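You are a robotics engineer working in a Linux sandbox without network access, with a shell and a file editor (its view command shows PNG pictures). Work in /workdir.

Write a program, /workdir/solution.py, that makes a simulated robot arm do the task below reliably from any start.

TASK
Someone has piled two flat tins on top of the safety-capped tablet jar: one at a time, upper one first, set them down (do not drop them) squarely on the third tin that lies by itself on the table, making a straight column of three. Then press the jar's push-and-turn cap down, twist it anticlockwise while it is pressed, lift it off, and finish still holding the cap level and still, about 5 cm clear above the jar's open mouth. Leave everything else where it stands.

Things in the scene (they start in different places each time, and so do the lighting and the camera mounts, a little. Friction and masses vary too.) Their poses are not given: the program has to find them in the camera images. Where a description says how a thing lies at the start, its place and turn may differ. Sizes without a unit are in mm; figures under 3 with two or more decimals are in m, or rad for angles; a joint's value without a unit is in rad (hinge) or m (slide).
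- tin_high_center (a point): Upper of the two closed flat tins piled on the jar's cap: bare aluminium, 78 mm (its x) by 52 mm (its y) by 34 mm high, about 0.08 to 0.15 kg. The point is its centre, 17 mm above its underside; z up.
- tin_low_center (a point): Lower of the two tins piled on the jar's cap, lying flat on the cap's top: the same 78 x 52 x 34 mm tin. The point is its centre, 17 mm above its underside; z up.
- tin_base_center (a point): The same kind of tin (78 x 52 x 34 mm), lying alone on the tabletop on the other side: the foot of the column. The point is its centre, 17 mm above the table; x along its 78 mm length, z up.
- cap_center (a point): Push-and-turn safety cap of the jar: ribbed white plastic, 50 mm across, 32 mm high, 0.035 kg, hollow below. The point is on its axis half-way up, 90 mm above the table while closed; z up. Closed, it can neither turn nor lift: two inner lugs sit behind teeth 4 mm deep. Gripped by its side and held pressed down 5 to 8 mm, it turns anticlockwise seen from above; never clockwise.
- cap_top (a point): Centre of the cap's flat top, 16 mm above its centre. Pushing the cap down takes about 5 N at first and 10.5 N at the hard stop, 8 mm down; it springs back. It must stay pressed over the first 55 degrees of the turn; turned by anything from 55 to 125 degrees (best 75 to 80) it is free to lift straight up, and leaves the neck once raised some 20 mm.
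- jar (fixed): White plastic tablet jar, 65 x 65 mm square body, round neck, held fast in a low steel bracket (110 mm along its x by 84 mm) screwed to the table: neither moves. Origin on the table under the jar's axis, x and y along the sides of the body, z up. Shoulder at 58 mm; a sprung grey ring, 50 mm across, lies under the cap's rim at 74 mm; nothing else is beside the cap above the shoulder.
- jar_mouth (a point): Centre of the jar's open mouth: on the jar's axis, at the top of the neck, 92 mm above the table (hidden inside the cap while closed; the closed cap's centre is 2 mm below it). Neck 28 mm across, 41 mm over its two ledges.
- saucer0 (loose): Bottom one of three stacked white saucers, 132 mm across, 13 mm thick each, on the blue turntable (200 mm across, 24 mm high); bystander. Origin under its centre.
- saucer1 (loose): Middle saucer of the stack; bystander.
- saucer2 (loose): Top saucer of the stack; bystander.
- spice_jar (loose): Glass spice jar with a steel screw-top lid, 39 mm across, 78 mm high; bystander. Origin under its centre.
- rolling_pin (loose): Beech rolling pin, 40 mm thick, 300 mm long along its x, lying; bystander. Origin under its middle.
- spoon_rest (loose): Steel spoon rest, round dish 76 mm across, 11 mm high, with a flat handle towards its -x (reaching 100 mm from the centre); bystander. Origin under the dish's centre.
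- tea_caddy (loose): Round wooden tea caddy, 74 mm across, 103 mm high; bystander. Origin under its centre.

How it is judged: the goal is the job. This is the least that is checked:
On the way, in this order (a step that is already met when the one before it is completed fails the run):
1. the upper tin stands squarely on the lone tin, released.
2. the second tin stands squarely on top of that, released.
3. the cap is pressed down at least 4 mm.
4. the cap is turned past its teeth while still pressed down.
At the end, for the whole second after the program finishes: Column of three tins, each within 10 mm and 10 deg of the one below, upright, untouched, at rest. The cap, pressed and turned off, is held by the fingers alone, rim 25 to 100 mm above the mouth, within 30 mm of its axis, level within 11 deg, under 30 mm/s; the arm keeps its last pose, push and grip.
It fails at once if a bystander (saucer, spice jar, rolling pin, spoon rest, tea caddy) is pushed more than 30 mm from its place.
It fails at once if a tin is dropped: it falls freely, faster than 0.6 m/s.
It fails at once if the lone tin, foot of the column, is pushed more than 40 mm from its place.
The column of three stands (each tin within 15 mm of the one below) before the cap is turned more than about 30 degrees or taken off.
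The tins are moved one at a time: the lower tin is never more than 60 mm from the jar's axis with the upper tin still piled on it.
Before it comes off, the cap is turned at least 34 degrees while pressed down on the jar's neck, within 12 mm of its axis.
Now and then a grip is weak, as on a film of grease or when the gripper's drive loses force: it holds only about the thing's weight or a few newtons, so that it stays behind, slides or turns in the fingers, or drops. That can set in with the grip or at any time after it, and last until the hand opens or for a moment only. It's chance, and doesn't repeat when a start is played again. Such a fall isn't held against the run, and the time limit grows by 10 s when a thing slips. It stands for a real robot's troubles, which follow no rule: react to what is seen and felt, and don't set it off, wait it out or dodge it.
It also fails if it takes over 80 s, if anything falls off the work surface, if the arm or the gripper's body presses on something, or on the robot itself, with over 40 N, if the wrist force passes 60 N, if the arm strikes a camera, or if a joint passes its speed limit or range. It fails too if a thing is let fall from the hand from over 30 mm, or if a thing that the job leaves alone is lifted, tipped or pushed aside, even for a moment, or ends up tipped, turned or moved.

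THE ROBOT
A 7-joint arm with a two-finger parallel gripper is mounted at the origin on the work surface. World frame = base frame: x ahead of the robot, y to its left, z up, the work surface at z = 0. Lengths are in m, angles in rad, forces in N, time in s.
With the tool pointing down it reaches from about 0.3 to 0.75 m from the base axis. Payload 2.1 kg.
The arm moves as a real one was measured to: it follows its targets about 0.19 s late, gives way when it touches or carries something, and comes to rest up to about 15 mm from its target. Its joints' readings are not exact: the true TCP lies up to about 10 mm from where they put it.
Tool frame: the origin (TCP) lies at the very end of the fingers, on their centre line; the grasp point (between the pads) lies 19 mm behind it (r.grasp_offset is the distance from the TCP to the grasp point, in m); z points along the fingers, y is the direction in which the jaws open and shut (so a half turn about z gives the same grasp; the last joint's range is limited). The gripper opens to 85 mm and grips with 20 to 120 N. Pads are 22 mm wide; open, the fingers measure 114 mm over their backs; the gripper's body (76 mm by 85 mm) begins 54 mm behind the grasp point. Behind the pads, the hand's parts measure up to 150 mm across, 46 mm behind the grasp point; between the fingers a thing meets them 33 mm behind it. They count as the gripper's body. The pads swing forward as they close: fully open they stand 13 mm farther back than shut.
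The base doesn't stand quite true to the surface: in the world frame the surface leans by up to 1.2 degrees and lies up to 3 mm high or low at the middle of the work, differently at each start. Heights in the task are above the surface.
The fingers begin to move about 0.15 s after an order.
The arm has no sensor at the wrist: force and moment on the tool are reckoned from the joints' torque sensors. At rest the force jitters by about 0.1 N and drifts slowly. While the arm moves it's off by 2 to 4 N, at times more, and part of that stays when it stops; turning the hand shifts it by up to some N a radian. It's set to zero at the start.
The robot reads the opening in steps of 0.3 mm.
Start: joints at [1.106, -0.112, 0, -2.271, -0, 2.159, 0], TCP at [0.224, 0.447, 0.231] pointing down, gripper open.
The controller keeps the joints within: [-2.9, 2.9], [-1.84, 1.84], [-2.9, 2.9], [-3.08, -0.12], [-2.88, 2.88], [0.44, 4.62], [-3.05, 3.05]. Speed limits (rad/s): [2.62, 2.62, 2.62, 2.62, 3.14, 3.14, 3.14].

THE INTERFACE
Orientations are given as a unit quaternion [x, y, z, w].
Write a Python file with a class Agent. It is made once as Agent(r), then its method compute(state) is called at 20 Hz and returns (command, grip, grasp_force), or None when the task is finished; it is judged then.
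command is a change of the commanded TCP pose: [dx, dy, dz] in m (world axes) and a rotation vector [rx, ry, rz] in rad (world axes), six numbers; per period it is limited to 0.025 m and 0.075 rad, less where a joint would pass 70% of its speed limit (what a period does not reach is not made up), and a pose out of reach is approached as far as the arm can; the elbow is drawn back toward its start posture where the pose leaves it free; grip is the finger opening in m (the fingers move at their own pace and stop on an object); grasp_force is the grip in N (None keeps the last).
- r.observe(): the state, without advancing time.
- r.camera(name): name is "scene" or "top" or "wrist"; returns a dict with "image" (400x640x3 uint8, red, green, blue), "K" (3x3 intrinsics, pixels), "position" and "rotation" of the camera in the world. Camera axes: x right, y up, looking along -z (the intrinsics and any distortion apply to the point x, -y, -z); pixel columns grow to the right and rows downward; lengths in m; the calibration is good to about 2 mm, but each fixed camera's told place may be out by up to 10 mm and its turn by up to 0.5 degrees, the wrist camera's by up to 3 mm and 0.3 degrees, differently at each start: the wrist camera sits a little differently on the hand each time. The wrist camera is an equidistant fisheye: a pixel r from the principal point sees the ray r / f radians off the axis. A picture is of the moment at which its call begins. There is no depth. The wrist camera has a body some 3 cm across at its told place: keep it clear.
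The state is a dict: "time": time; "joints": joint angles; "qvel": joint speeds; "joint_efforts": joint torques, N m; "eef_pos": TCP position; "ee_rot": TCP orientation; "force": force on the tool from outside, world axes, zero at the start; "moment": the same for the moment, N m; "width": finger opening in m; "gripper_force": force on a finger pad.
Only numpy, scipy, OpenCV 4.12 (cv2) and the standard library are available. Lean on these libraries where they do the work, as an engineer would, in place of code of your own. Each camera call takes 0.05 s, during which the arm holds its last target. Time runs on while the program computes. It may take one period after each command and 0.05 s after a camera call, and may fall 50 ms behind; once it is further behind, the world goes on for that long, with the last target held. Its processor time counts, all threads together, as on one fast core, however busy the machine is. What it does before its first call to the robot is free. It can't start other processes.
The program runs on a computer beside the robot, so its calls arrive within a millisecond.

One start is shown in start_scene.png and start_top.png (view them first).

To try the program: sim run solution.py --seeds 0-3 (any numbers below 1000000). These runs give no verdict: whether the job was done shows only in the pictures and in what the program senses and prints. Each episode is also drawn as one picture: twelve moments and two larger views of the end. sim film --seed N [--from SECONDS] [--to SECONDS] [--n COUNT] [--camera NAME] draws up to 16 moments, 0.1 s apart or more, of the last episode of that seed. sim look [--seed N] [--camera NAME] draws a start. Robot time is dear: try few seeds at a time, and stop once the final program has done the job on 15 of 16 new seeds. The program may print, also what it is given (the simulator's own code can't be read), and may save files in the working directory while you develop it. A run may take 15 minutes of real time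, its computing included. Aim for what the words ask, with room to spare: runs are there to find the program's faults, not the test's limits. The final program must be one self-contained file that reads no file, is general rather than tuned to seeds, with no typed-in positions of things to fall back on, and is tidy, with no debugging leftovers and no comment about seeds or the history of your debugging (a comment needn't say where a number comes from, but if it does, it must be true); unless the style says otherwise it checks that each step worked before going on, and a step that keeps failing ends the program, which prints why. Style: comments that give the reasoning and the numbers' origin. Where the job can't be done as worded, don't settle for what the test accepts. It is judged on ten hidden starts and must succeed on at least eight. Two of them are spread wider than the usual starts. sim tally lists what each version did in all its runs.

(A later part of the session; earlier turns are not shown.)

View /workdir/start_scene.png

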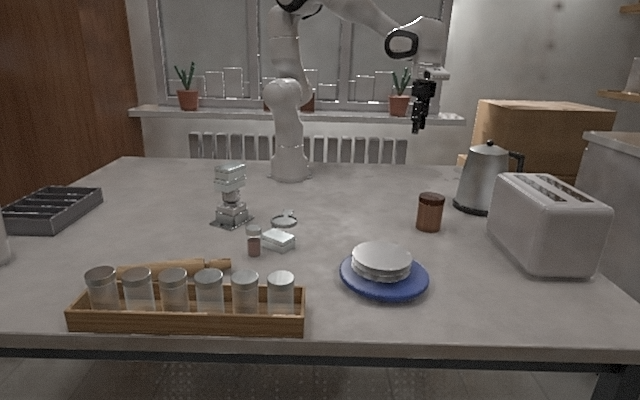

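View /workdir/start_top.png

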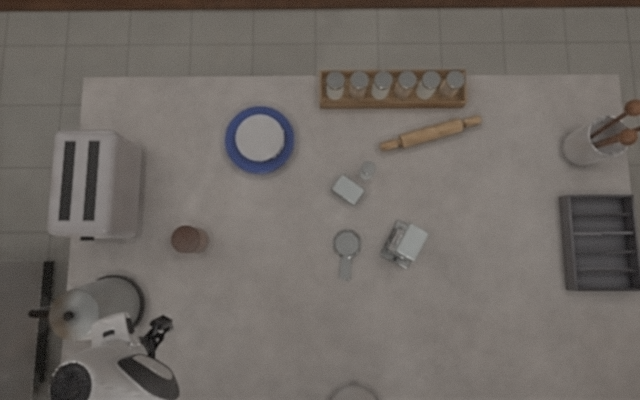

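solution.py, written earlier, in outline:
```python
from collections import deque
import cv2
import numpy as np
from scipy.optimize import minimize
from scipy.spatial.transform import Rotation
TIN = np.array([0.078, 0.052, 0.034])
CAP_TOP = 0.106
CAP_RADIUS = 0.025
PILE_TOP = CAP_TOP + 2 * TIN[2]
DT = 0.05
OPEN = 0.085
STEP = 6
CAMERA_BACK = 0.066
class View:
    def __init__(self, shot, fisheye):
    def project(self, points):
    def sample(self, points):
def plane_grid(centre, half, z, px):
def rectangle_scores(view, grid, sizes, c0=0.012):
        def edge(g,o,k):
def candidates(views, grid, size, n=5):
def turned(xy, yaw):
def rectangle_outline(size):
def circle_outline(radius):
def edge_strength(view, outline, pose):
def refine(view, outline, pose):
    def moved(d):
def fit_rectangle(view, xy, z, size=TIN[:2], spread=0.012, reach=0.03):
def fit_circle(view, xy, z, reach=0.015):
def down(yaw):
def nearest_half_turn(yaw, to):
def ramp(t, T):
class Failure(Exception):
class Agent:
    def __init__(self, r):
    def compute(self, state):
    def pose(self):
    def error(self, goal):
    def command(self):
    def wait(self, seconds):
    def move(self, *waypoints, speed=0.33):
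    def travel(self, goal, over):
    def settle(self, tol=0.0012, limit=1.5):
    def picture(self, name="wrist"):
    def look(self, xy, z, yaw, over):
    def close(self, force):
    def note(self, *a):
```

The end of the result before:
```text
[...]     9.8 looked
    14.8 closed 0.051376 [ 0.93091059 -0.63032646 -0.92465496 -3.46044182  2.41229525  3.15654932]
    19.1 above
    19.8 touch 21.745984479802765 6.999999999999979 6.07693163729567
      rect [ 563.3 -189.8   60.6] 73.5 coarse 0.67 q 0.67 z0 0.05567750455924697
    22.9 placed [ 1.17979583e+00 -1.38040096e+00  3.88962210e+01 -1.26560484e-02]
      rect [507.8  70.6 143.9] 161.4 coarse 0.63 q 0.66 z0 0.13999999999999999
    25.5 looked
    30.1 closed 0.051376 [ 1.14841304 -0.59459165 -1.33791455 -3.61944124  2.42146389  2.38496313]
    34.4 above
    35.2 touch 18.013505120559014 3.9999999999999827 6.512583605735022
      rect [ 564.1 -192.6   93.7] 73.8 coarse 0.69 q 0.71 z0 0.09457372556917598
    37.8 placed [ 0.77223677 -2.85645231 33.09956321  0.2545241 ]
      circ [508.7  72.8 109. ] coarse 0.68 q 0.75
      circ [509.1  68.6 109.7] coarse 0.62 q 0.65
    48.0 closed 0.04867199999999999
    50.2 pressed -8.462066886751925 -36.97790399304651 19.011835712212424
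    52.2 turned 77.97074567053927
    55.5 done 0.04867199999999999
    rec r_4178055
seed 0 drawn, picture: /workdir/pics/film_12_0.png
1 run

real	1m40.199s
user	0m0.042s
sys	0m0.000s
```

```bash
cd /workdir; cat > dev/show.py <<'E'
import cv2,numpy as np,pickle,sys
log,pics=pickle.load(open('/workdir/dev/d/%s.pkl'%sys.argv[1],'rb'))
I=[]
sel=[int(a) for a in sys.argv[2:]] or range(len(pics))
for i in sel:
    n,c,st=pics[i]; im=c['image'][...,::-1].copy()
    im=im[:,80:560].copy()
    cv2.putText(im,'%d t=%.1f z=%.0f w=%.0f'%(i,st['time'],st['eef_pos'][2]*1e3,st['width']*1e3),(5,18),0,.6,(0,255,255),1); I.append(im)
while len(I)%4: I.append(I[0]*0)
cv2.imwrite('/workdir/m1.png',np.vstack([np.hstack(I[i:i+4]) for i in range(0,len(I),4)]))
E
cat > dev/plot.py <<'E'
import numpy as np,pickle,sys
from scipy.spatial.transform import Rotation as R
log,pics=pickle.load(open('/workdir/dev/d/%s.pkl'%sys.argv[1],'rb'))
a,b=float(sys.argv[2]),float(sys.argv[3]); k=int(sys.argv[4]) if len(sys.argv)>4 else 2
f=lambda v,p=1,w=6:' '.join('%*.*f'%(w,p,x) for x in v)
for st,g,tr,gr in [l for l in log if a<=l[0]['time']<=b][::k]:
    e=(R.from_euler('xz',[np.pi,g[3]])*R.from_quat(st['ee_rot']).inv()).as_rotvec(degrees=True)
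    print('%.2f'%st['time'],'z%.1f'%(st['eef_pos'][2]*1e3),'e',f((g[:3]-st['eef_pos'])*1e3,1,5),f(e,1,4),'tr',f(tr[:3]*1e3,0,3),'F',f(st['force'],1,4),'Mz%.2f'%st['moment'][2],'w%.1f g%.0f'%(st['width']*1e3,st['gripper_force']))
E
python3 dev/show.py r_4178055 $(seq 3 22 | head -20) 2>&1 | tail -1; python3 dev/plot.py r_4178055 9.5 21 3;echo; python3 dev/plot.py r_4178055 47 57 3
```

View /workdir/pics/film_12_0.png

View /workdir/m1.png

```text
9.53 z221.9 e   1.6  -4.6  -2.9 -0.2  0.0 -0.2 tr   0  -4   3 F  3.6 -5.2 -0.7 Mz-0.31 w84.8 g0
9.68 z221.2 e   1.4  -1.4  -2.2 -0.1  0.1 -0.6 tr   1  -5   3 F  2.5 -5.9 -0.1 Mz-0.28 w84.8 g0
9.93 z220.4 e  -3.2   4.5  -4.2  0.0  0.1 -0.5 tr   2  -5   2 F  2.8 -6.1  0.5 Mz-0.29 w84.8 g0
10.08 z219.2 e -22.9  15.6 -15.4  0.0  0.1 -0.2 tr   2  -4   2 F  3.2 -5.9  1.3 Mz-0.29 w84.8 g0
10.23 z210.1 e -35.4  21.1 -18.1  0.0 -0.1 -0.5 tr   1  -4   2 F  4.6 -7.1  0.3 Mz-0.34 w84.8 g0
10.38 z194.6 e -21.8  11.8  -4.8  0.2 -0.4 -1.2 tr   0  -3   2 F  2.7 -5.0 -0.6 Mz-0.27 w84.8 g0
10.53 z185.6 e  -6.2   2.8   4.2  0.4 -0.5 -1.5 tr  -3  -2   3 F  2.2 -3.9 -1.6 Mz-0.22 w84.8 g0
10.68 z186.0 e   0.3   1.0   3.8  0.5 -0.3 -1.3 tr  -3  -1   4 F  3.8 -4.7 -0.6 Mz-0.29 w84.8 g0
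10.83 z189.3 e   2.5   1.5   0.5  0.5  0.1 -0.8 tr  -3  -1   5 F  2.9 -4.6  0.3 Mz-0.25 w84.8 g0
10.98 z191.6 e   2.7   1.7  -1.9  0.5  0.3 -0.4 tr  -2  -0   4 F  3.0 -4.3 -0.7 Mz-0.24 w84.8 g0
11.13 z191.9 e   2.6   2.1  -2.1  0.5  0.4 -0.2 tr  -1   1   4 F  2.7 -4.6 -1.1 Mz-0.23 w84.8 g0
11.28 z191.9 e   2.6   2.4  -2.1  0.5  0.4 -0.1 tr   0   2   3 F  2.4 -4.6 -1.5 Mz-0.23 w84.8 g0
11.43 z191.9 e   2.6   2.2  -2.1  0.4  0.4 -0.0 tr   2   3   2 F  2.4 -4.4 -1.5 Mz-0.23 w84.8 g0
11.58 z191.9 e   2.7   1.5  -2.1  0.3  0.3  0.1 tr   3   3   1 F  2.5 -4.5 -1.5 Mz-0.23 w84.8 g0
11.73 z191.9 e   2.8   0.8  -2.1  0.2  0.3  0.2 tr   4   4   0 F  2.7 -4.8 -1.1 Mz-0.24 w84.8 g0
11.88 z191.2 e   3.1   0.4  -1.4  0.1  0.2  0.2 tr   5   4  -0 F  3.0 -5.0 -1.1 Mz-0.26 w84.8 g0
12.08 z189.5 e   3.5   0.3  -1.8  0.0  0.0  0.3 tr   6   4  -0 F  3.3 -5.0 -1.0 Mz-0.28 w84.8 g0
12.23 z188.4 e   3.2   0.2 -11.6  0.0 -0.0  0.3 tr   7   4  -0 F  3.2 -4.8 -0.8 Mz-0.26 w84.8 g0
12.38 z184.6 e   1.4  -0.2 -23.3 -0.0  0.1  0.3 tr   8   4  -0 F  1.7 -4.6  0.8 Mz-0.20 w84.8 g0
12.53 z174.0 e  -1.7  -1.0 -22.0 -0.1  0.1  0.2 tr   8   4  -2 F  3.6 -4.1 -0.0 Mz-0.25 w84.8 g0
12.68 z158.7 e  -3.0  -1.5  -7.9 -0.2 -0.1  0.3 tr   7   4  -3 F  3.1 -4.9 -0.8 Mz-0.26 w84.8 g0
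12.83 z148.3 e  -3.1  -1.6   2.4 -0.3 -0.4  0.3 tr   6   3  -3 F  4.4 -4.2 -0.5 Mz-0.29 w84.8 g0
12.98 z146.1 e  -3.1  -1.5   4.7 -0.3 -0.4  0.3 tr   4   2  -1 F  4.0 -4.9  0.1 Mz-0.29 w84.8 g0
13.13 z146.2 e  -3.5  -1.6   4.6 -0.3 -0.3  0.3 tr   3   2   0 F  3.9 -4.8  0.3 Mz-0.30 w84.8 g0
13.28 z146.3 e  -3.6  -1.7   4.4 -0.3 -0.3  0.3 tr   2   1   2 F  3.8 -5.3  0.1 Mz-0.29 w84.8 g0
13.43 z147.3 e  -3.4  -1.6   3.5 -0.3 -0.2  0.3 tr   0   0   4 F  3.0 -4.7 -0.1 Mz-0.26 w84.8 g0
13.58 z148.9 e  -2.6  -1.4   1.9 -0.2 -0.0  0.3 tr  -1  -0   5 F  3.2 -4.7 -0.4 Mz-0.25 w84.8 g0
13.73 z150.5 e  -1.4  -1.1   0.2 -0.2  0.1  0.3 tr  -1  -1   5 F  3.8 -5.2 -1.0 Mz-0.31 w84.8 g0
13.88 z151.5 e  -0.2  -0.9  -0.7 -0.2  0.2  0.3 tr  -2  -1   5 F  3.7 -4.5 -0.7 Mz-0.27 w84.8 g0
14.03 z151.7 e   0.5  -0.8  -0.9 -0.2  0.1  0.3 tr  -2  -1   4 F  3.2 -4.3 -0.6 Mz-0.26 w84.8 g0
14.18 z151.5 e   0.8  -0.8  -0.7 -0.2  0.1  0.3 tr  -1  -2   4 F  3.2 -4.5 -0.4 Mz-0.25 w84.8 g0
14.33 z151.4 e   0.9  -0.7  -0.6 -0.2  0.1  0.2 tr  -1  -2   4 F  3.1 -4.4 -0.5 Mz-0.26 w84.8 g0
14.48 z151.4 e   0.9  -0.6  -0.6 -0.2  0.1  0.2 tr  -1  -2   4 F  3.1 -4.5 -0.5 Mz-0.24 w72.7 g0
14.63 z151.4 e   0.9  -0.6  -0.6 -0.2  0.1  0.2 tr  -1  -2   4 F  3.6 -4.6 -0.6 Mz-0.25 w51.4 g39
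14.78 z151.7 e   0.9  -0.6  -0.8 -0.2  0.1  0.2 tr  -1  -2   4 F  3.3 -4.4 -0.4 Mz-0.25 w51.4 g50
14.98 z151.7 e   0.9  -0.6   4.8 -0.2  0.1  0.2 tr  -1  -2   4 F  3.2 -4.4 -0.3 Mz-0.26 w51.4 g50
15.13 z152.0 e   0.8  -0.6  17.7 -0.2  0.2  0.1 tr  -1  -2   4 F  2.7 -4.5 -1.9 Mz-0.24 w51.4 g50
15.28 z156.1 e  -0.5  -0.6  21.2 -0.2  0.6  0.1 tr  -0  -2   5 F  3.0 -5.3 -2.4 Mz-0.29 w51.4 g50
15.43 z166.2 e  -1.1  -0.8  11.5 -0.2  1.0  0.0 tr  -1  -2   8 F  2.6 -5.9 -2.9 Mz-0.29 w51.4 g50
15.63 z177.0 e   1.4  -9.1   0.8 -0.2  1.1 -2.6 tr  -1  -3   9 F  3.6 -5.6 -2.5 Mz-0.32 w51.4 g50
15.78 z178.9 e   7.9 -33.4  -1.1 -0.1  0.8 -10.3 tr  -1  -3   8 F  3.6 -3.5 -3.0 Mz-0.27 w51.4 g50
15.93 z180.2 e  13.7 -54.3  -2.4 -0.1  0.7 -16.3 tr  -1  -3   8 F  2.3 -1.1 -2.6 Mz-0.16 w51.4 g50
16.08 z182.6 e  16.4 -59.1  -4.9 -0.0  0.8 -18.2 tr  -1  -3   8 F  2.6 -3.6 -1.6 Mz-0.23 w51.4 g50
16.23 z184.2 e  17.4 -55.8  -6.4  0.1  0.9 -18.6 tr  -1  -3   8 F  1.4 -5.6  0.5 Mz-0.26 w51.4 g50
16.38 z184.3 e  18.2 -53.4  -6.5  0.3  0.8 -18.6 tr  -0  -4   8 F  0.8 -6.7 -2.3 Mz-0.32 w51.4 g50
16.53 z183.9 e  18.9 -52.9  -6.1  0.6  0.7 -18.6 tr  -0  -4   8 F  1.2 -7.2 -1.9 Mz-0.34 w51.4 g50
16.68 z183.7 e  18.5 -46.9  -5.9  1.0  0.5 -17.0 tr   0  -4   8 F -1.0 -7.5 -1.9 Mz-0.34 w51.4 g50
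16.83 z183.5 e  14.5 -24.3 -13.5  1.3  0.3 -10.6 tr   0  -4   7 F -0.4 -8.1 -1.1 Mz-0.33 w51.4 g50
16.98 z180.7 e   9.2  -1.1 -43.7  1.3  0.3 -4.2 tr   1  -4   7 F -0.8 -10.3 -0.4 Mz-0.39 w51.4 g50
17.13 z165.0 e   9.6   4.7 -76.3  0.8 -0.7 -1.5 tr   2  -4   6 F -2.2 -9.0  1.7 Mz-0.37 w51.4 g50
17.28 z129.6 e   6.5   3.4 -76.3  0.6 -1.0 -0.8 tr   2  -4   6 F -0.6 -9.0 -0.3 Mz-0.33 w51.4 g50
17.43 z81.5 e   5.8   1.4 -37.8  0.6 -1.5 -0.6 tr   2  -4   5 F -1.9 -9.6 -2.0 Mz-0.38 w51.4 g50
17.58 z46.7 e   7.5   1.2  -3.0  0.6 -2.0 -0.5 tr   4  -4   3 F -2.6 -8.9 -5.2 Mz-0.36 w51.4 g50
17.73 z45.7 e   3.3   3.1  -2.1  0.6 -1.3 -0.3 tr   6  -2   2 F -3.9 -8.4 -4.0 Mz-0.40 w51.4 g50
17.88 z45.8 e   1.6   2.4  -2.1  0.3 -0.9 -0.0 tr   7  -1   1 F -3.8 -8.0 -3.7 Mz-0.39 w51.4 g50
18.03 z45.9 e  -0.5   1.3  -2.2  0.1 -0.4  0.1 tr   7  -1   1 F -2.4 -8.5 -2.1 Mz-0.38 w51.4 g50
18.18 z45.3 e  -1.4   0.4  -1.6 -0.0 -0.1  0.1 tr   6  -0  -0 F -2.2 -8.2 -2.5 Mz-0.36 w51.4 g50
18.33 z44.3 e  -1.3  -0.3  -0.6 -0.2  0.1  0.1 tr   6  -0  -1 F -1.9 -9.3 -2.5 Mz-0.41 w51.4 g50
18.48 z44.0 e  -1.6  -0.4  -0.3 -0.2  0.2  0.1 tr   5  -1  -1 F -2.2 -9.4 -0.6 Mz-0.42 w51.4 g50
18.63 z44.0 e  -1.8  -0.4  -0.3 -0.3  0.3  0.2 tr   5  -1  -1 F -2.4 -9.3  0.5 Mz-0.43 w51.4 g50
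18.78 z44.0 e  -1.9  -0.4  -0.3 -0.4  0.3  0.2 tr   4  -1  -1 F -2.8 -9.1  1.7 Mz-0.41 w51.4 g50
18.93 z43.9 e  -2.0  -0.4  -0.3 -0.4  0.4  0.2 tr   3  -1  -1 F -2.7 -9.4  2.7 Mz-0.42 w51.4 g51
19.13 z43.9 e  -2.0  -0.4  -2.3 -0.4  0.4  0.2 tr   2  -1  -1 F -2.3 -9.4  2.9 Mz-0.43 w51.4 g51
19.28 z43.9 e  -2.0  -0.4  -5.2 -0.3  0.3  0.1 tr   2  -1  -1 F -2.3 -9.2  2.2 Mz-0.42 w51.4 g51
19.43 z43.8 e  -1.9  -0.4  -8.1 -0.2  0.3  0.0 tr   1  -1  -1 F -2.4 -9.0  3.4 Mz-0.42 w51.4 g51
19.58 z43.6 e  -1.9  -0.4 -10.9 -0.1  0.3 -0.0 tr   0  -2  -1 F -2.3 -8.5  5.5 Mz-0.41 w51.4 g51
19.73 z43.5 e  -1.9  -0.5 -13.8  0.0  0.2  0.0 tr  -1  -2  -1 F -2.6 -8.1  7.9 Mz-0.42 w51.4 g51
19.88 z43.4 e  -1.9  -0.5  -2.0  0.1  0.2  0.0 tr  -1  -2  -1 F -3.1 -7.7  9.8 Mz-0.45 w51.4 g51
20.03 z43.6 e  -1.9  -0.4  -2.2  0.1  0.2 -0.0 tr  -1  -2  -1 F -1.8 -8.2  3.6 Mz-0.41 w51.4 g51
20.18 z43.6 e  -1.9  -0.4  -2.2  0.1  0.2 -0.0 tr  -1  -2  -1 F -1.7 -7.9  4.3 Mz-0.39 w51.4 g51
20.33 z41.5 e   1.0  -0.9  -0.0 -0.0 -0.1 -0.0 tr  -1  -2  -1 F -1.0 -8.8 -0.8 Mz-0.35 w63.9 g0
20.48 z40.1 e   3.0  -0.9   1.3 -0.1 -0.2 -0.0 tr  -1  -2  -1 F -0.2 -9.5 -1.1 Mz-0.35 w63.9 g0
20.63 z40.0 e   3.1  -1.0   4.0 -0.1 -0.3 -0.0 tr   0  -2  -1 F -0.0 -9.5 -1.1 Mz-0.36 w63.9 g0
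20.78 z40.0 e   3.1  -1.1  17.6 -0.1 -0.3 -0.0 tr   2  -3   0 F -0.1 -9.4 -1.0 Mz-0.36 w63.9 g0
20.93 z42.3 e   1.9  -0.7  35.0  0.0 -0.1 -0.0 tr   2  -3   1 F -1.5 -9.0 -3.4 Mz-0.37 w63.9 g0

47.00 z82.0 e  -2.5  -0.7   1.9 -0.2  0.3  0.2 tr   4  -2   6 F  2.8 -5.2 -0.8 Mz-0.27 w84.8 g0
47.15 z83.0 e  -3.0  -0.7   0.9 -0.2  0.4  0.2 tr   3  -2   6 F  2.8 -4.7 -0.7 Mz-0.25 w84.8 g0
47.30 z83.8 e  -3.4  -0.8   0.2 -0.2  0.5  0.2 tr   2  -2   6 F  2.3 -4.5 -0.6 Mz-0.23 w84.8 g0
47.45 z84.1 e  -3.5  -0.8  -0.2 -0.2  0.5  0.2 tr   1  -3   6 F  2.5 -4.6 -0.5 Mz-0.24 w84.8 g0
47.60 z84.1 e  -3.5  -0.8  -0.2 -0.2  0.5  0.2 tr   1  -3   6 F  2.4 -4.6 -0.7 Mz-0.23 w84.8 g0
47.75 z84.1 e  -3.5  -0.8  -0.2 -0.2  0.5  0.2 tr   1  -3   6 F  2.3 -4.7 -0.6 Mz-0.25 w65.9 g0
47.90 z84.6 e  -3.5  -0.5  -0.7 -0.2  0.5  0.2 tr   1  -3   6 F  0.6 -4.5  3.3 Mz-0.25 w48.7 g71
48.05 z84.9 e  -3.4  -0.5  -2.0 -0.2  0.5  0.2 tr   1  -3   6 F  4.8 -4.0 -3.9 Mz-0.27 w48.7 g74
48.25 z84.9 e  -3.4  -0.5  -5.0 -0.2  0.5  0.2 tr   1  -3   6 F  4.8 -4.0 -3.8 Mz-0.28 w48.7 g74
48.40 z84.8 e  -3.4  -0.4  -7.9 -0.2  0.5  0.2 tr   1  -3   6 F  5.3 -3.9 -2.9 Mz-0.29 w48.7 g74
48.55 z84.8 e  -3.3  -0.5 -10.9 -0.2  0.5  0.2 tr   1  -3   6 F  4.8 -4.1 -1.1 Mz-0.27 w48.7 g74
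48.70 z84.7 e  -3.3  -0.4 -13.8 -0.2  0.5  0.2 tr   1  -3   6 F  4.5 -4.0  0.8 Mz-0.28 w48.7 g74
48.85 z84.7 e  -3.3  -0.4 -16.8 -0.2  0.5  0.2 tr   1  -3   6 F  4.2 -4.1  2.6 Mz-0.26 w48.7 g74
49.00 z84.6 e  -3.2  -0.4 -19.7 -0.2  0.5  0.2 tr   1  -3   6 F  3.9 -4.2  4.2 Mz-0.27 w48.7 g75
49.15 z84.0 e  -3.1  -0.4 -22.1 -0.2  0.5  0.2 tr   1  -3   6 F  3.8 -4.2  5.0 Mz-0.25 w48.7 g75
49.30 z82.3 e  -3.2  -0.4 -23.4 -0.2  0.4  0.2 tr   1  -3   6 F  3.6 -4.2  6.4 Mz-0.26 w48.7 g75
49.45 z80.6 e  -3.2  -0.5 -24.7 -0.2  0.4  0.2 tr   1  -3   6 F  3.4 -3.8  7.8 Mz-0.28 w48.7 g75
49.60 z79.2 e  -3.2  -0.5 -26.2 -0.2  0.4  0.2 tr   1  -3   6 F  3.1 -3.7  8.2 Mz-0.29 w48.7 g75
49.75 z77.7 e  -3.2  -0.5 -27.8 -0.2  0.5  0.2 tr   1  -3   6 F  2.7 -3.7  9.6 Mz-0.29 w48.7 g75
49.90 z76.4 e  -3.2  -0.5 -28.5 -0.2  0.5  0.2 tr   1  -3   6 F  0.1 -4.8 14.1 Mz-0.31 w48.7 g76
50.05 z76.4 e  -3.2  -0.5 -28.5 -0.2  0.5  0.2 tr   1  -3   6 F  0.5 -4.7 15.1 Mz-0.31 w48.7 g76
50.20 z76.4 e  -3.2  -0.5 -28.5 -0.2  0.5  0.3 tr   1  -3   6 F  0.4 -4.8 15.2 Mz-0.30 w48.7 g76
50.40 z76.4 e  -3.2  -0.5 -28.5 -0.2  0.5  2.8 tr   1  -3   6 F  0.5 -4.7 15.2 Mz-0.30 w48.7 g76
50.55 z76.5 e  -3.3  -0.5 -28.5 -0.2  0.5 10.2 tr   1  -3   6 F  1.4 -4.5 12.9 Mz-0.40 w48.7 g76
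50.70 z76.5 e  -3.7  -0.6 -28.6 -0.3  0.6 16.0 tr   1  -3   6 F  2.0 -4.9 12.8 Mz-0.39 w48.7 g75
50.85 z76.5 e  -3.7  -1.7 -28.6 -0.2  0.7 17.8 tr   1  -3   6 F  1.3 -3.7 11.6 Mz-0.32 w48.7 g75
51.00 z76.5 e  -3.8  -2.1 -28.6 -0.2  0.7 18.4 tr   1  -3   6 F  1.7 -2.6 11.3 Mz-0.27 w48.7 g75
51.15 z76.5 e  -4.2  -2.7 -28.6 -0.2  0.8 18.5 tr   1  -3   6 F -0.1 -2.8 11.1 Mz-0.15 w48.7 g75
51.30 z76.5 e  -3.8  -4.2 -28.6 -0.2  0.8 18.5 tr   1  -3   6 F -1.5  1.7 13.4 Mz-0.21 w48.7 g76
51.45 z76.5 e  -3.4  -5.4 -28.5 -0.2  0.8 17.5 tr   1  -3   6 F -2.0  2.1 13.3 Mz-0.18 w48.7 g76
51.60 z76.5 e  -3.1  -6.2 -28.6 -0.2  0.8 11.7 tr   1  -3   6 F  0.3  2.4 12.8 Mz-0.20 w48.7 g76
51.75 z76.4 e  -2.8  -6.7 -28.5 -0.2  0.8  5.0 tr   1  -3   6 F -3.7  1.4 15.1 Mz-0.20 w48.7 g76
51.90 z76.4 e  -2.7  -7.4 -28.5 -0.2  0.8  2.2 tr   1  -3   6 F -5.3  1.8 16.3 Mz-0.20 w48.7 g76
52.05 z76.4 e  -2.6  -7.5 -28.5 -0.2  0.8  1.4 tr   1  -3   6 F -6.0  2.4 16.1 Mz-0.16 w48.7 g76
52.20 z76.4 e  -2.6  -7.5 -26.5 -0.2  0.8  1.1 tr   1  -3   6 F -6.1  2.4 15.6 Mz-0.18 w48.7 g76
52.40 z76.5 e  -2.6  -7.6 -20.6 -0.2  0.8  1.0 tr   1  -3   6 F -5.7  1.6 13.7 Mz-0.12 w48.7 g76
52.55 z76.6 e  -2.6  -7.6 -14.7 -0.2  0.8  0.8 tr   1  -3   6 F -4.6  1.7 10.2 Mz-0.10 w48.7 g75
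52.70 z76.7 e  -2.6  -7.7  -8.8 -0.2  0.8  0.6 tr   1  -3   6 F -3.9  1.4  6.9 Mz-0.08 w48.7 g75
52.85 z77.4 e  -2.6  -7.6  -3.5 -0.2  0.8  0.4 tr   1  -3   6 F -3.6  1.6  5.4 Mz-0.06 w48.7 g75
53.00 z80.1 e  -2.4  -7.1  -0.2 -0.0  0.8  0.3 tr   1  -3   6 F -2.9  2.6  4.0 Mz-0.09 w48.7 g75
53.15 z83.7 e  -1.9  -6.3   2.2  0.1  0.8  0.2 tr   1  -3   6 F -2.6  3.5  2.6 Mz-0.08 w48.7 g75
53.30 z86.4 e  -1.6  -6.0   5.5  0.1  0.7  0.2 tr   1  -3   6 F  0.4  3.5 -2.0 Mz-0.13 w48.7 g74
53.45 z86.9 e  -1.1  -5.7  11.0  0.0  0.6  0.2 tr   1  -3   6 F  0.2  3.7 -1.9 Mz-0.12 w48.7 g74
53.60 z89.7 e  -1.0  -5.5  14.2 -0.0  0.6  0.2 tr   1  -3   6 F  0.8  3.7 -3.8 Mz-0.08 w48.7 g74
53.75 z95.3 e  -0.9  -5.3  14.6  0.0  0.6  0.2 tr   1  -3   6 F -0.6  2.4 -3.5 Mz0.00 w48.7 g74
53.90 z102.6 e  -1.5  -3.8  13.3  0.1  0.8  0.2 tr   1  -3   6 F  0.1 -0.3 -1.3 Mz0.03 w48.7 g74
54.05 z110.7 e  -2.9   1.7  11.2  0.3  0.9  0.4 tr   1  -3   6 F  0.5 -0.5 -0.9 Mz-0.01 w48.7 g74
54.20 z117.4 e  -3.2   4.1  10.5  0.4  1.0  0.4 tr   1  -3   6 F  0.8 -0.3  0.0 Mz-0.04 w48.7 g74
54.35 z123.2 e  -3.1   3.9  10.7  0.5  1.0  0.3 tr   1  -3   6 F -0.9  0.5 -0.5 Mz0.01 w48.7 g74
54.50 z128.9 e  -3.0   3.5  11.0  0.6  0.9  0.3 tr   1  -3   6 F  0.8  0.9 -0.4 Mz-0.04 w48.7 g74
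54.65 z134.8 e  -3.1   3.5  11.1  0.6  0.9  0.3 tr   1  -3   6 F  0.3  0.5 -0.9 Mz-0.02 w48.7 g74
54.80 z140.8 e  -3.2   3.7  11.1  0.6  0.9  0.3 tr   1  -3   6 F -0.2  0.9 -0.9 Mz-0.00 w48.7 g74
54.95 z146.9 e  -3.2   3.9   6.0  0.6  0.9  0.3 tr   1  -2   7 F -1.2  1.5 -1.5 Mz0.00 w48.7 g74
55.10 z152.3 e  -3.3   3.8   0.6  0.6  1.0  0.3 tr  -1  -1   8 F -0.4  0.9 -2.0 Mz0.00 w48.7 g74
55.25 z153.7 e  -1.9   2.8  -0.8  0.5  0.7  0.3 tr  -1   0   8 F -0.2  1.1 -2.1 Mz-0.02 w48.7 g74
55.40 z153.5 e  -0.3   1.6  -0.6  0.3  0.4  0.1 tr  -2   1   7 F  0.6  1.4 -1.8 Mz-0.05 w48.7 g74
```

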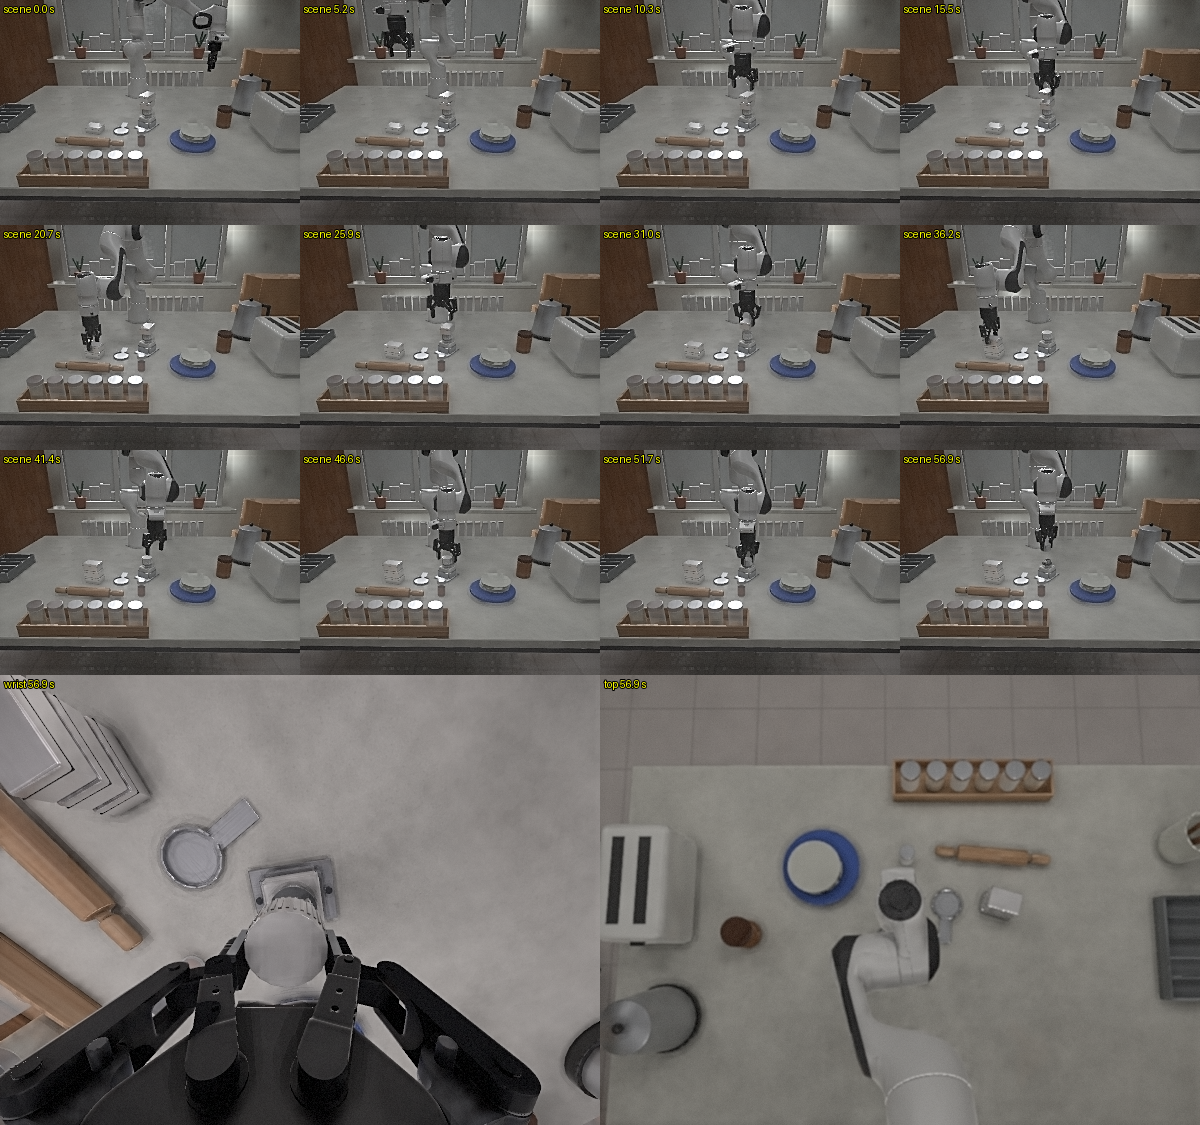

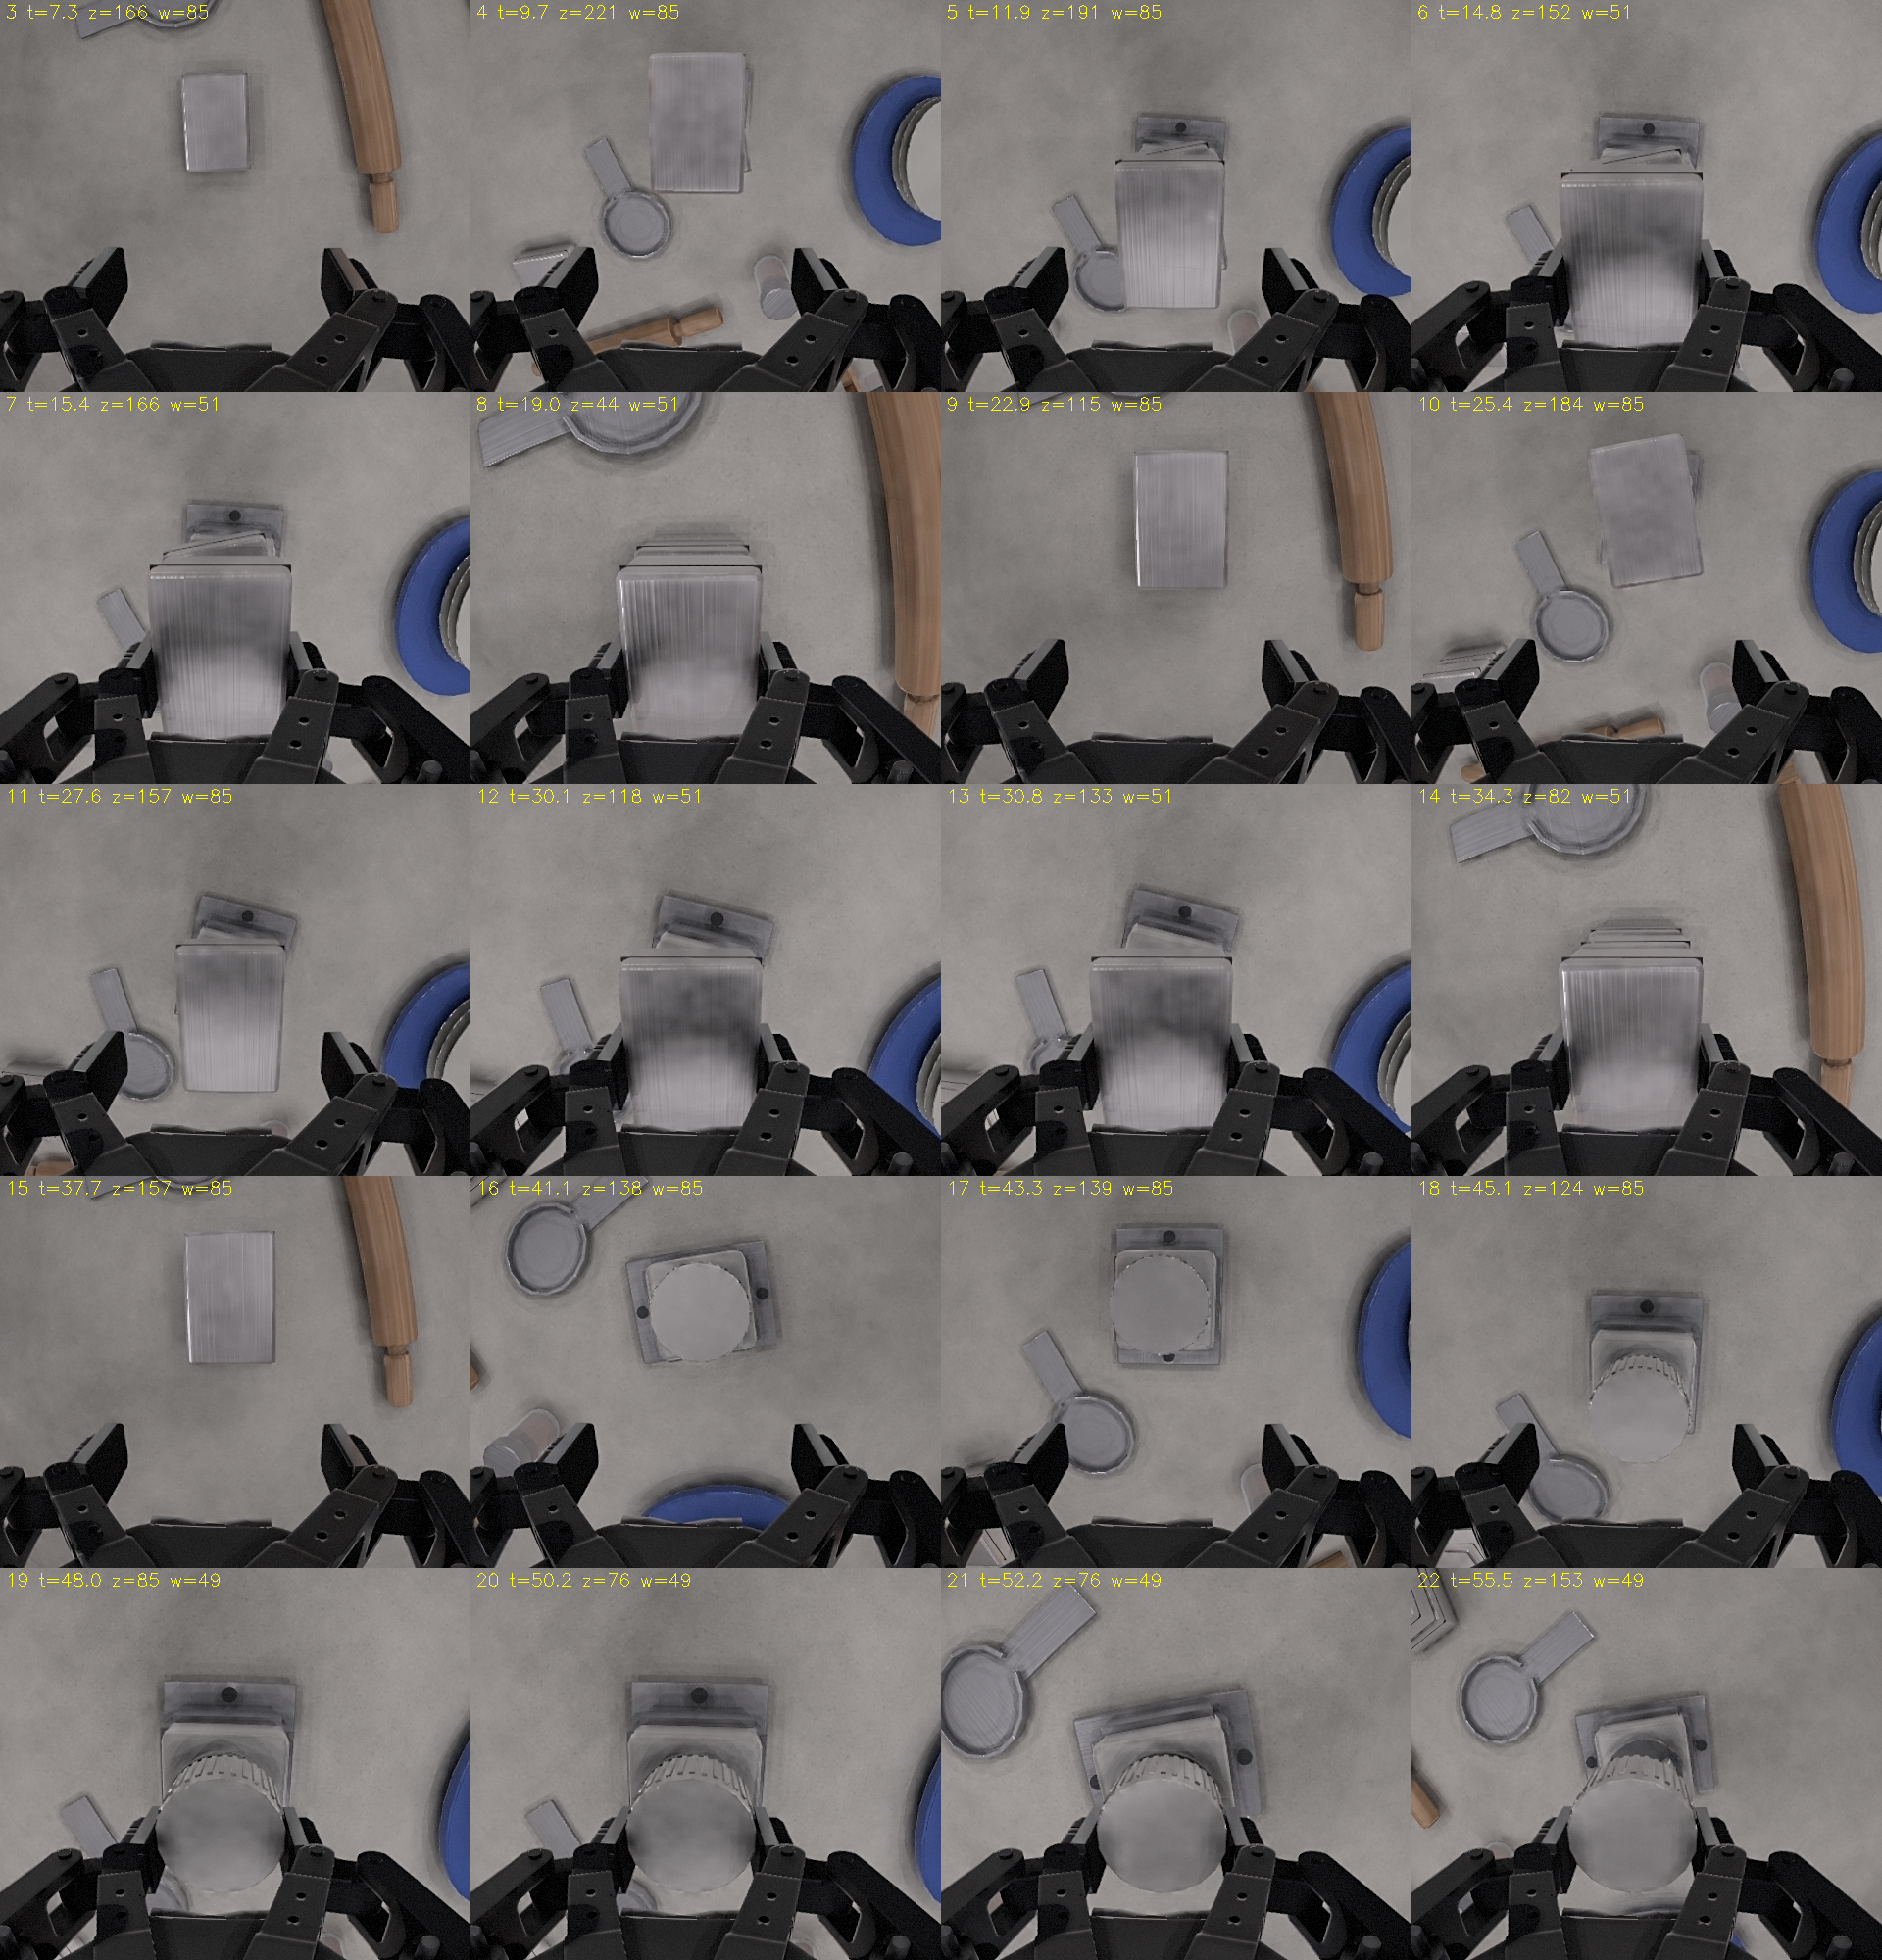

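```bash
cd /workdir; cat > dev/t2.py <<'E'
import sys;sys.path.insert(0,'.')
from solution import *
import pickle
log,pics=pickle.load(open('dev/d/r_4178055.pkl','rb'))
I=[]
for i,xy,z in ((3,(.565,-.188),.034),(4,(.508,.068),.174),(9,(.563,-.19),.068),(10,(.508,.07),.14),(15,(.563,-.19),.102),(11,(.508,.07),.14),(5,(.508,.068),.174),(8,(.563,-.19),.07)):
    v=View(pics[i][1],True); p,q=fit_rectangle(v,np.array(xy),z); print(v.pos, pics[i][2]['eef_pos'])
    g=np.mgrid[-.05:.05:.0002,-.05:.05:.0002].transpose(1,2,0)
    xyw=turned(g,p[3])+p[:2]; u,w=v.project(np.dstack([xyw,np.full(g.shape[:2],p[2])]))
    im=cv2.remap(v.rgb[...,::-1].copy(),u,w,cv2.INTER_CUBIC); im=cv2.convertScaleAbs(im,alpha=2.2,beta=-140)
    for a in (-1,1):
        for t in range(60,440,40): cv2.circle(im,(250+a*130,t),1,(0,0,255),-1)
        for t in range(130,380,40): cv2.circle(im,(t,250+a*195),1,(0,0,255),-1)
    I.append(im[:480,10:490])
cv2.imwrite('m1.png',np.vstack([np.hstack(I[:4]),np.hstack(I[4:])]))
E
python3 dev/t2.py
```

View /workdir/m1.png

```text
  rect [ 562.3 -189.1   27.6] 73.2 coarse 0.77 q 0.73 z0 0.034
[ 0.5899836  -0.17914903  0.30838703] [ 0.5604302  -0.23825562  0.16607276]
  rect [507.5  68.3 177.4] 150.3 coarse 0.66 q 0.66 z0 0.174
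[0.50029138 0.0817041  0.36304776] [0.55361623 0.04193433 0.22093592]
  rect [ 562.9 -189.6   61.1] 74.3 coarse 0.67 q 0.67 z0 0.068
[ 0.57186256 -0.17575004  0.25724671] [ 0.54270238 -0.23545757  0.11510473]
  rect [507.8  70.6 143.8] 161.4 coarse 0.63 q 0.66 z0 0.14
[0.50086369 0.07935184 0.32627064] [0.55423695 0.03990664 0.18409003]
  rect [ 564.  -192.7   93.8] 73.8 coarse 0.69 q 0.71 z0 0.102
[ 0.57452162 -0.18183967  0.29941973] [ 0.54697881 -0.24239948  0.15731143]
  rect [513.9  70.  134.5] 161.2 coarse 0.64 q 0.55 z0 0.14
[0.44443001 0.09904003 0.29934837] [0.50478823 0.07000215 0.15745782]
  rect [509.8  66.8 173. ] 149.8 coarse 0.67 q 0.64 z0 0.174
[0.45080121 0.10839849 0.33275151] [0.50428005 0.06818459 0.19082591]
  rect [ 564.2 -187.3   66.7] 71.2 coarse 0.59 q 0.74 z0 0.07
[ 0.5905724  -0.12854288  0.1867048 ] [ 0.56407961 -0.18802205  0.04394468]
```

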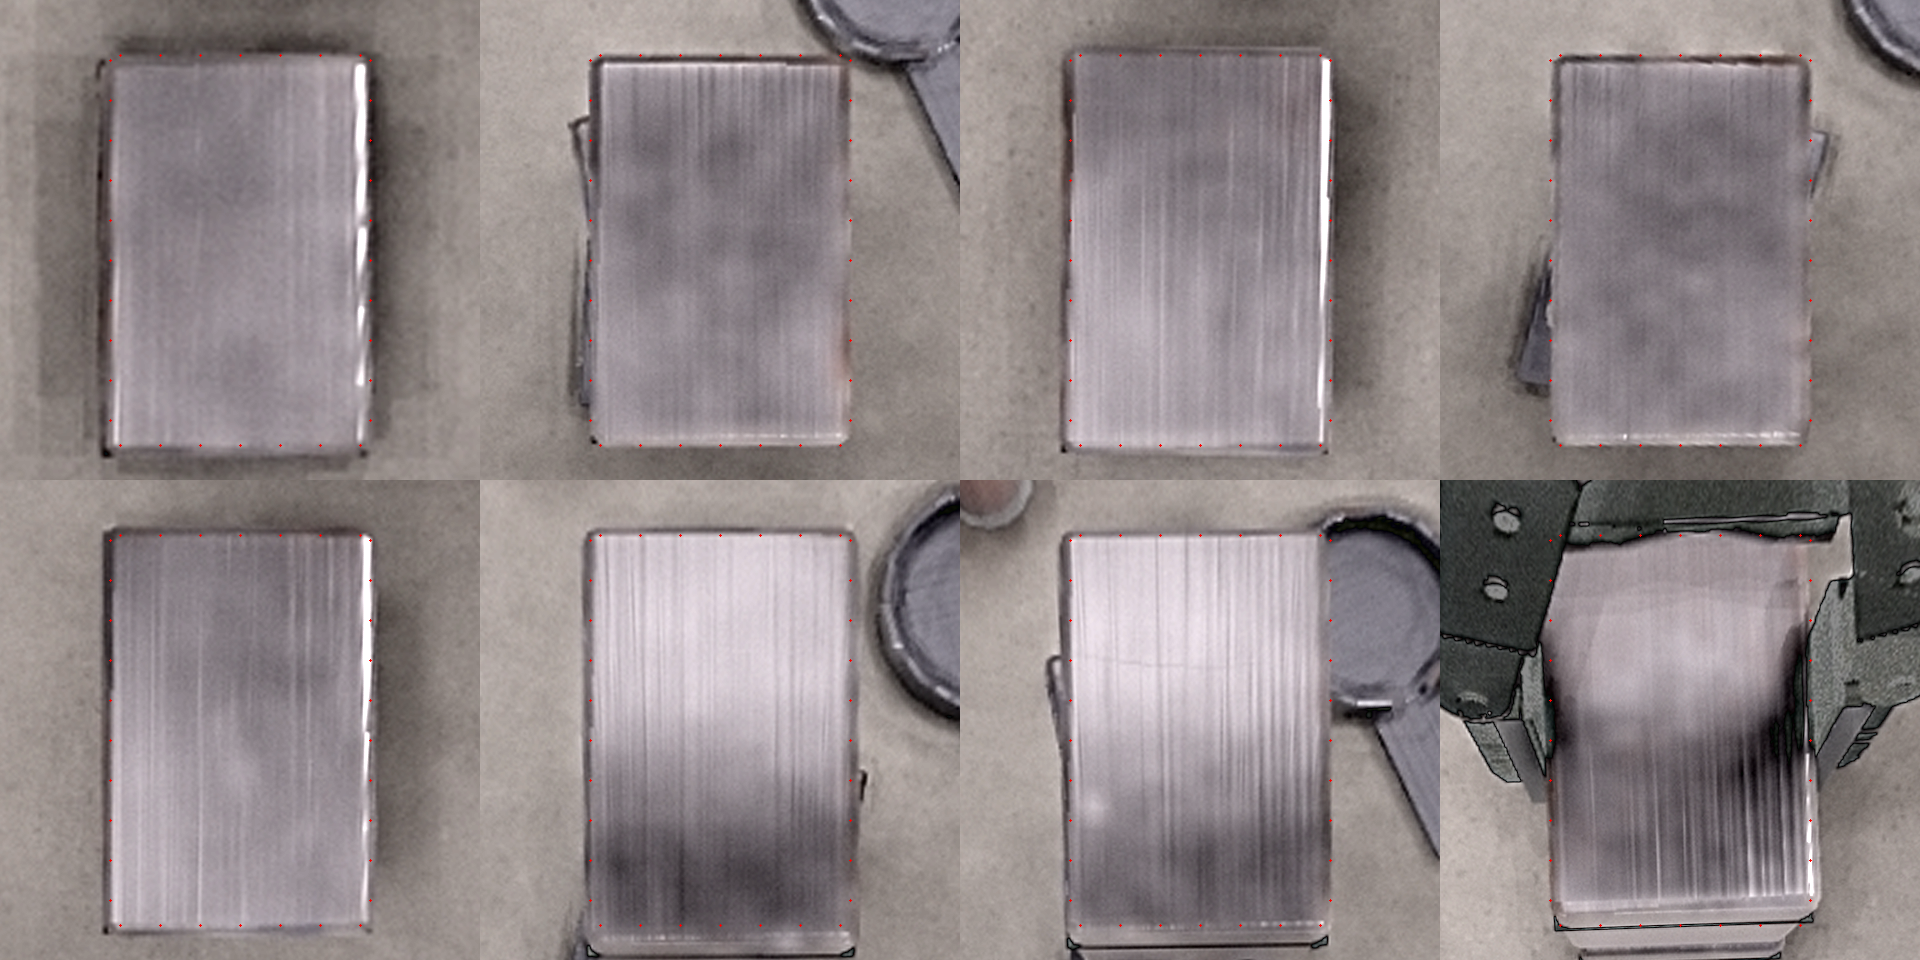

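```bash
cd /workdir; cat > dev/t3.py <<'E'
import sys;sys.path.insert(0,'.')
from solution import *
import pickle
log,pics=pickle.load(open('dev/d/r_4178055.pkl','rb'))
for i,xy,z in ((3,(.565,-.188),.034),(9,(.563,-.19),.068),(15,(.563,-.19),.102),(4,(.508,.068),.174),(10,(.508,.07),.14)):
    v=View(pics[i][1],True); p,q=fit_rectangle(v,np.array(xy),z)
    # mean |gradient| profile across each side
    P,N=rectangle_outline(TIN[:2]); off=np.arange(-.004,.0041,.0005)
    p[2]=z+.002
    for s in range(4):
        xy_=turned(P[s][None]+off[:,None,None]*N[s][None],p[3])+p[:2]
        g=v.sample(np.dstack([xy_,np.full(xy_.shape[:2],p[2])]))[0].mean(1)
        print('    ',' '.join('%4.0f'%x for x in (g-g[0])*100))
print('false')
for i,xy,z in ((10,(.55,-.04),.034),(17,(.55,-.04),.034),(16,(.55,-.04),.034),(16,(.508,.07),.034),(16,(.508,.07),.14),(17,(.508,.07),.14),(10,(.508,.07),.174),(4,(.508,.07),.14),(9,(.563,-.19),.102),(3,(.563,-.19),.068),(15,(.563,-.19),.068),(3,(.62,-.12),.034)):
    fit_rectangle(View(pics[i][1],True),np.array(xy),z)
print('hand')
def roi(v,st,pts):
    P=Rotation.from_quat(st['ee_rot']).apply(pts)+st['eef_pos']; u,w=v.project(P); return int(u.min()),int(u.max()),int(w.min()),int(w.max())
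for a,bs,pts in ((6,(7,8,5),[[-.034,-.02,-.027],[-.039,.02,-.005]]),(12,(13,14),[[-.034,-.02,-.027],[-.039,.02,-.005]]),(21,(22,20,19),[[-.018,-.014,-.026],[-.025,.014,-.006]])):
    v=View(pics[a][1],True); u0,u1,w0,w1=roi(v,pics[a][2],pts); print(u0,u1,w0,w1)
    hp=lambda v: cv2.GaussianBlur(v.grey,(0,0),.8)-cv2.GaussianBlur(v.grey,(0,0),3)
    for b in bs:
        m=cv2.matchTemplate(hp(View(pics[b][1],True))[w0-20:w1+20,u0:u1],hp(v)[w0:w1,u0:u1],cv2.TM_CCOEFF_NORMED)[:,0]
        print(a,b,m.argmax()-20,m.max(),m[18:23].round(2))
E
python3 dev/t3.py
```

```text
  rect [ 562.3 -189.1   27.6] 73.2 coarse 0.77 q 0.73 z0 0.034
        0    0    0    0    1   -0   -2   -6  -11  -14  -16  -19  -21  -21  -21  -20  -19
        0   -4   -7   -9  -13  -18  -24  -26  -25  -24  -24  -22  -20  -18  -16  -15  -14
        0    9    6  -10  -28  -40  -48  -50  -46  -44  -42  -40  -38  -35  -34  -32  -31
        0    1    2    1    2    5    2   -6  -16  -23  -27  -29  -29  -21  -16  -15  -16
  rect [ 562.9 -189.6   61.1] 74.3 coarse 0.67 q 0.67 z0 0.068
        0    1    2    3    2   -0   -4   -9  -10  -11  -14  -15  -15  -14  -13  -12  -12
        0    0   -2   -6  -10  -10   -7  -10  -10   -9   -9   -8   -7   -6   -5   -4   -4
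        0    7   29   33   20   -1  -11  -21  -22  -20  -19  -19  -18  -17  -16  -15  -14
        0    1    2    2   -1   -4  -14  -22  -25  -21  -14   -9   -8   -8   -8   -8   -8
  rect [ 564.  -192.7   93.8] 73.8 coarse 0.69 q 0.71 z0 0.102
        0    0    1    1    1   -2   -6  -11  -13  -11   -9  -10   -9  -10   -9   -9   -9
        0   -0   -4  -10  -17  -17  -12  -10   -8   -8   -7   -6   -5   -4   -3   -2   -1
        0    4   17   31   18   -1  -11  -17  -21  -20  -19  -19  -18  -17  -17  -16  -16
        0   -0    2    5    3   -4  -22  -30  -30  -20   -9   -6   -5   -6   -6   -6   -5
  rect [507.5  68.3 177.4] 150.3 coarse 0.66 q 0.66 z0 0.174
        0    1    2    3    6    7    5    4    0  -10  -16  -17  -17  -17  -17  -17  -16
        0    2    4    7   12   10  -11  -27  -20   -5    5    7    6    5    4    4    3
        0    0    1    1   -1   -3   -6   -6   -4   -2   -1   -1   -1   -1   -1   -1   -1
        0    0    3    3   -1   -7  -12  -13  -13  -13  -10   -8   -7   -7   -9   -9   -5
  rect [507.8  70.6 143.8] 161.4 coarse 0.63 q 0.66 z0 0.14
        0    1    2    4    9   10    6    7    3  -13  -17  -17  -16  -15  -15  -15  -15
        0    1    2    4    6    3  -12  -23  -20   -4    8   10    9    9    9    9    9
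        0    1    2    0   -1   -4   -6   -6   -4   -4   -3   -3   -3   -3   -4   -4   -3
        0    0   -0   -0   -2   -6   -7   -5   -5   -8  -10   -9   -9   -9   -9   -9   -9
false
  rect [570.7 -48.8  33.6] 40.6 coarse 0.54 q 0.48 z0 0.034
  rect [577.2 -49.4  19. ] 143.8 coarse 0.56 q 0.48 z0 0.034
  rect [569.  -43.5  31.9] 121.4 coarse 0.53 q 0.47 z0 0.034
  rect [507.3  65.4  19.8] 144.6 coarse 0.53 q 0.46 z0 0.034
  rect [507.1  67.7 117.9] 150.2 coarse 0.52 q 0.40 z0 0.14
  rect [504.2  62.1 130.3] 53.7 coarse 0.50 q 0.39 z0 0.14
  rect [498.   55.1 188. ] 72.2 coarse 0.47 q 0.30 z0 0.174
  rect [510.   67.1 156.7] 150.0 coarse 0.55 q 0.43 z0 0.14
  rect [ 561.5 -192.9   93. ] 77.8 coarse 0.50 q 0.30 z0 0.102
  rect [ 561.9 -189.1   45.3] 73.9 coarse 0.61 q 0.57 z0 0.068
  rect [ 563.7 -193.4   92. ] 71.8 coarse 0.59 q 0.55 z0 0.068
  rect [ 619.4 -138.5   48.3] 160.9 coarse 0.31 q 0.25 z0 0.034
hand
255 358 170 196
6 7 0 0.9906253 [-0.14  0.55  0.99  0.55 -0.16]
6 8 1 0.8849411 [-0.38 -0.1   0.58  0.88  0.33]
6 5 -13 0.6567035 [0.17 0.27 0.24 0.14 0.04]
255 358 170 196
12 13 0 0.9905594 [-0.12  0.58  0.99  0.57 -0.13]
12 14 0 0.8043524 [-0.3   0.24  0.8   0.69  0.06]
270 340 204 239
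21 22 0 0.8448417 [0.34 0.71 0.84 0.6  0.2 ]
21 20 0 0.5372446 [0.31 0.5  0.54 0.34 0.05]
21 19 0 0.52914053 [0.32 0.5  0.53 0.34 0.06]
```

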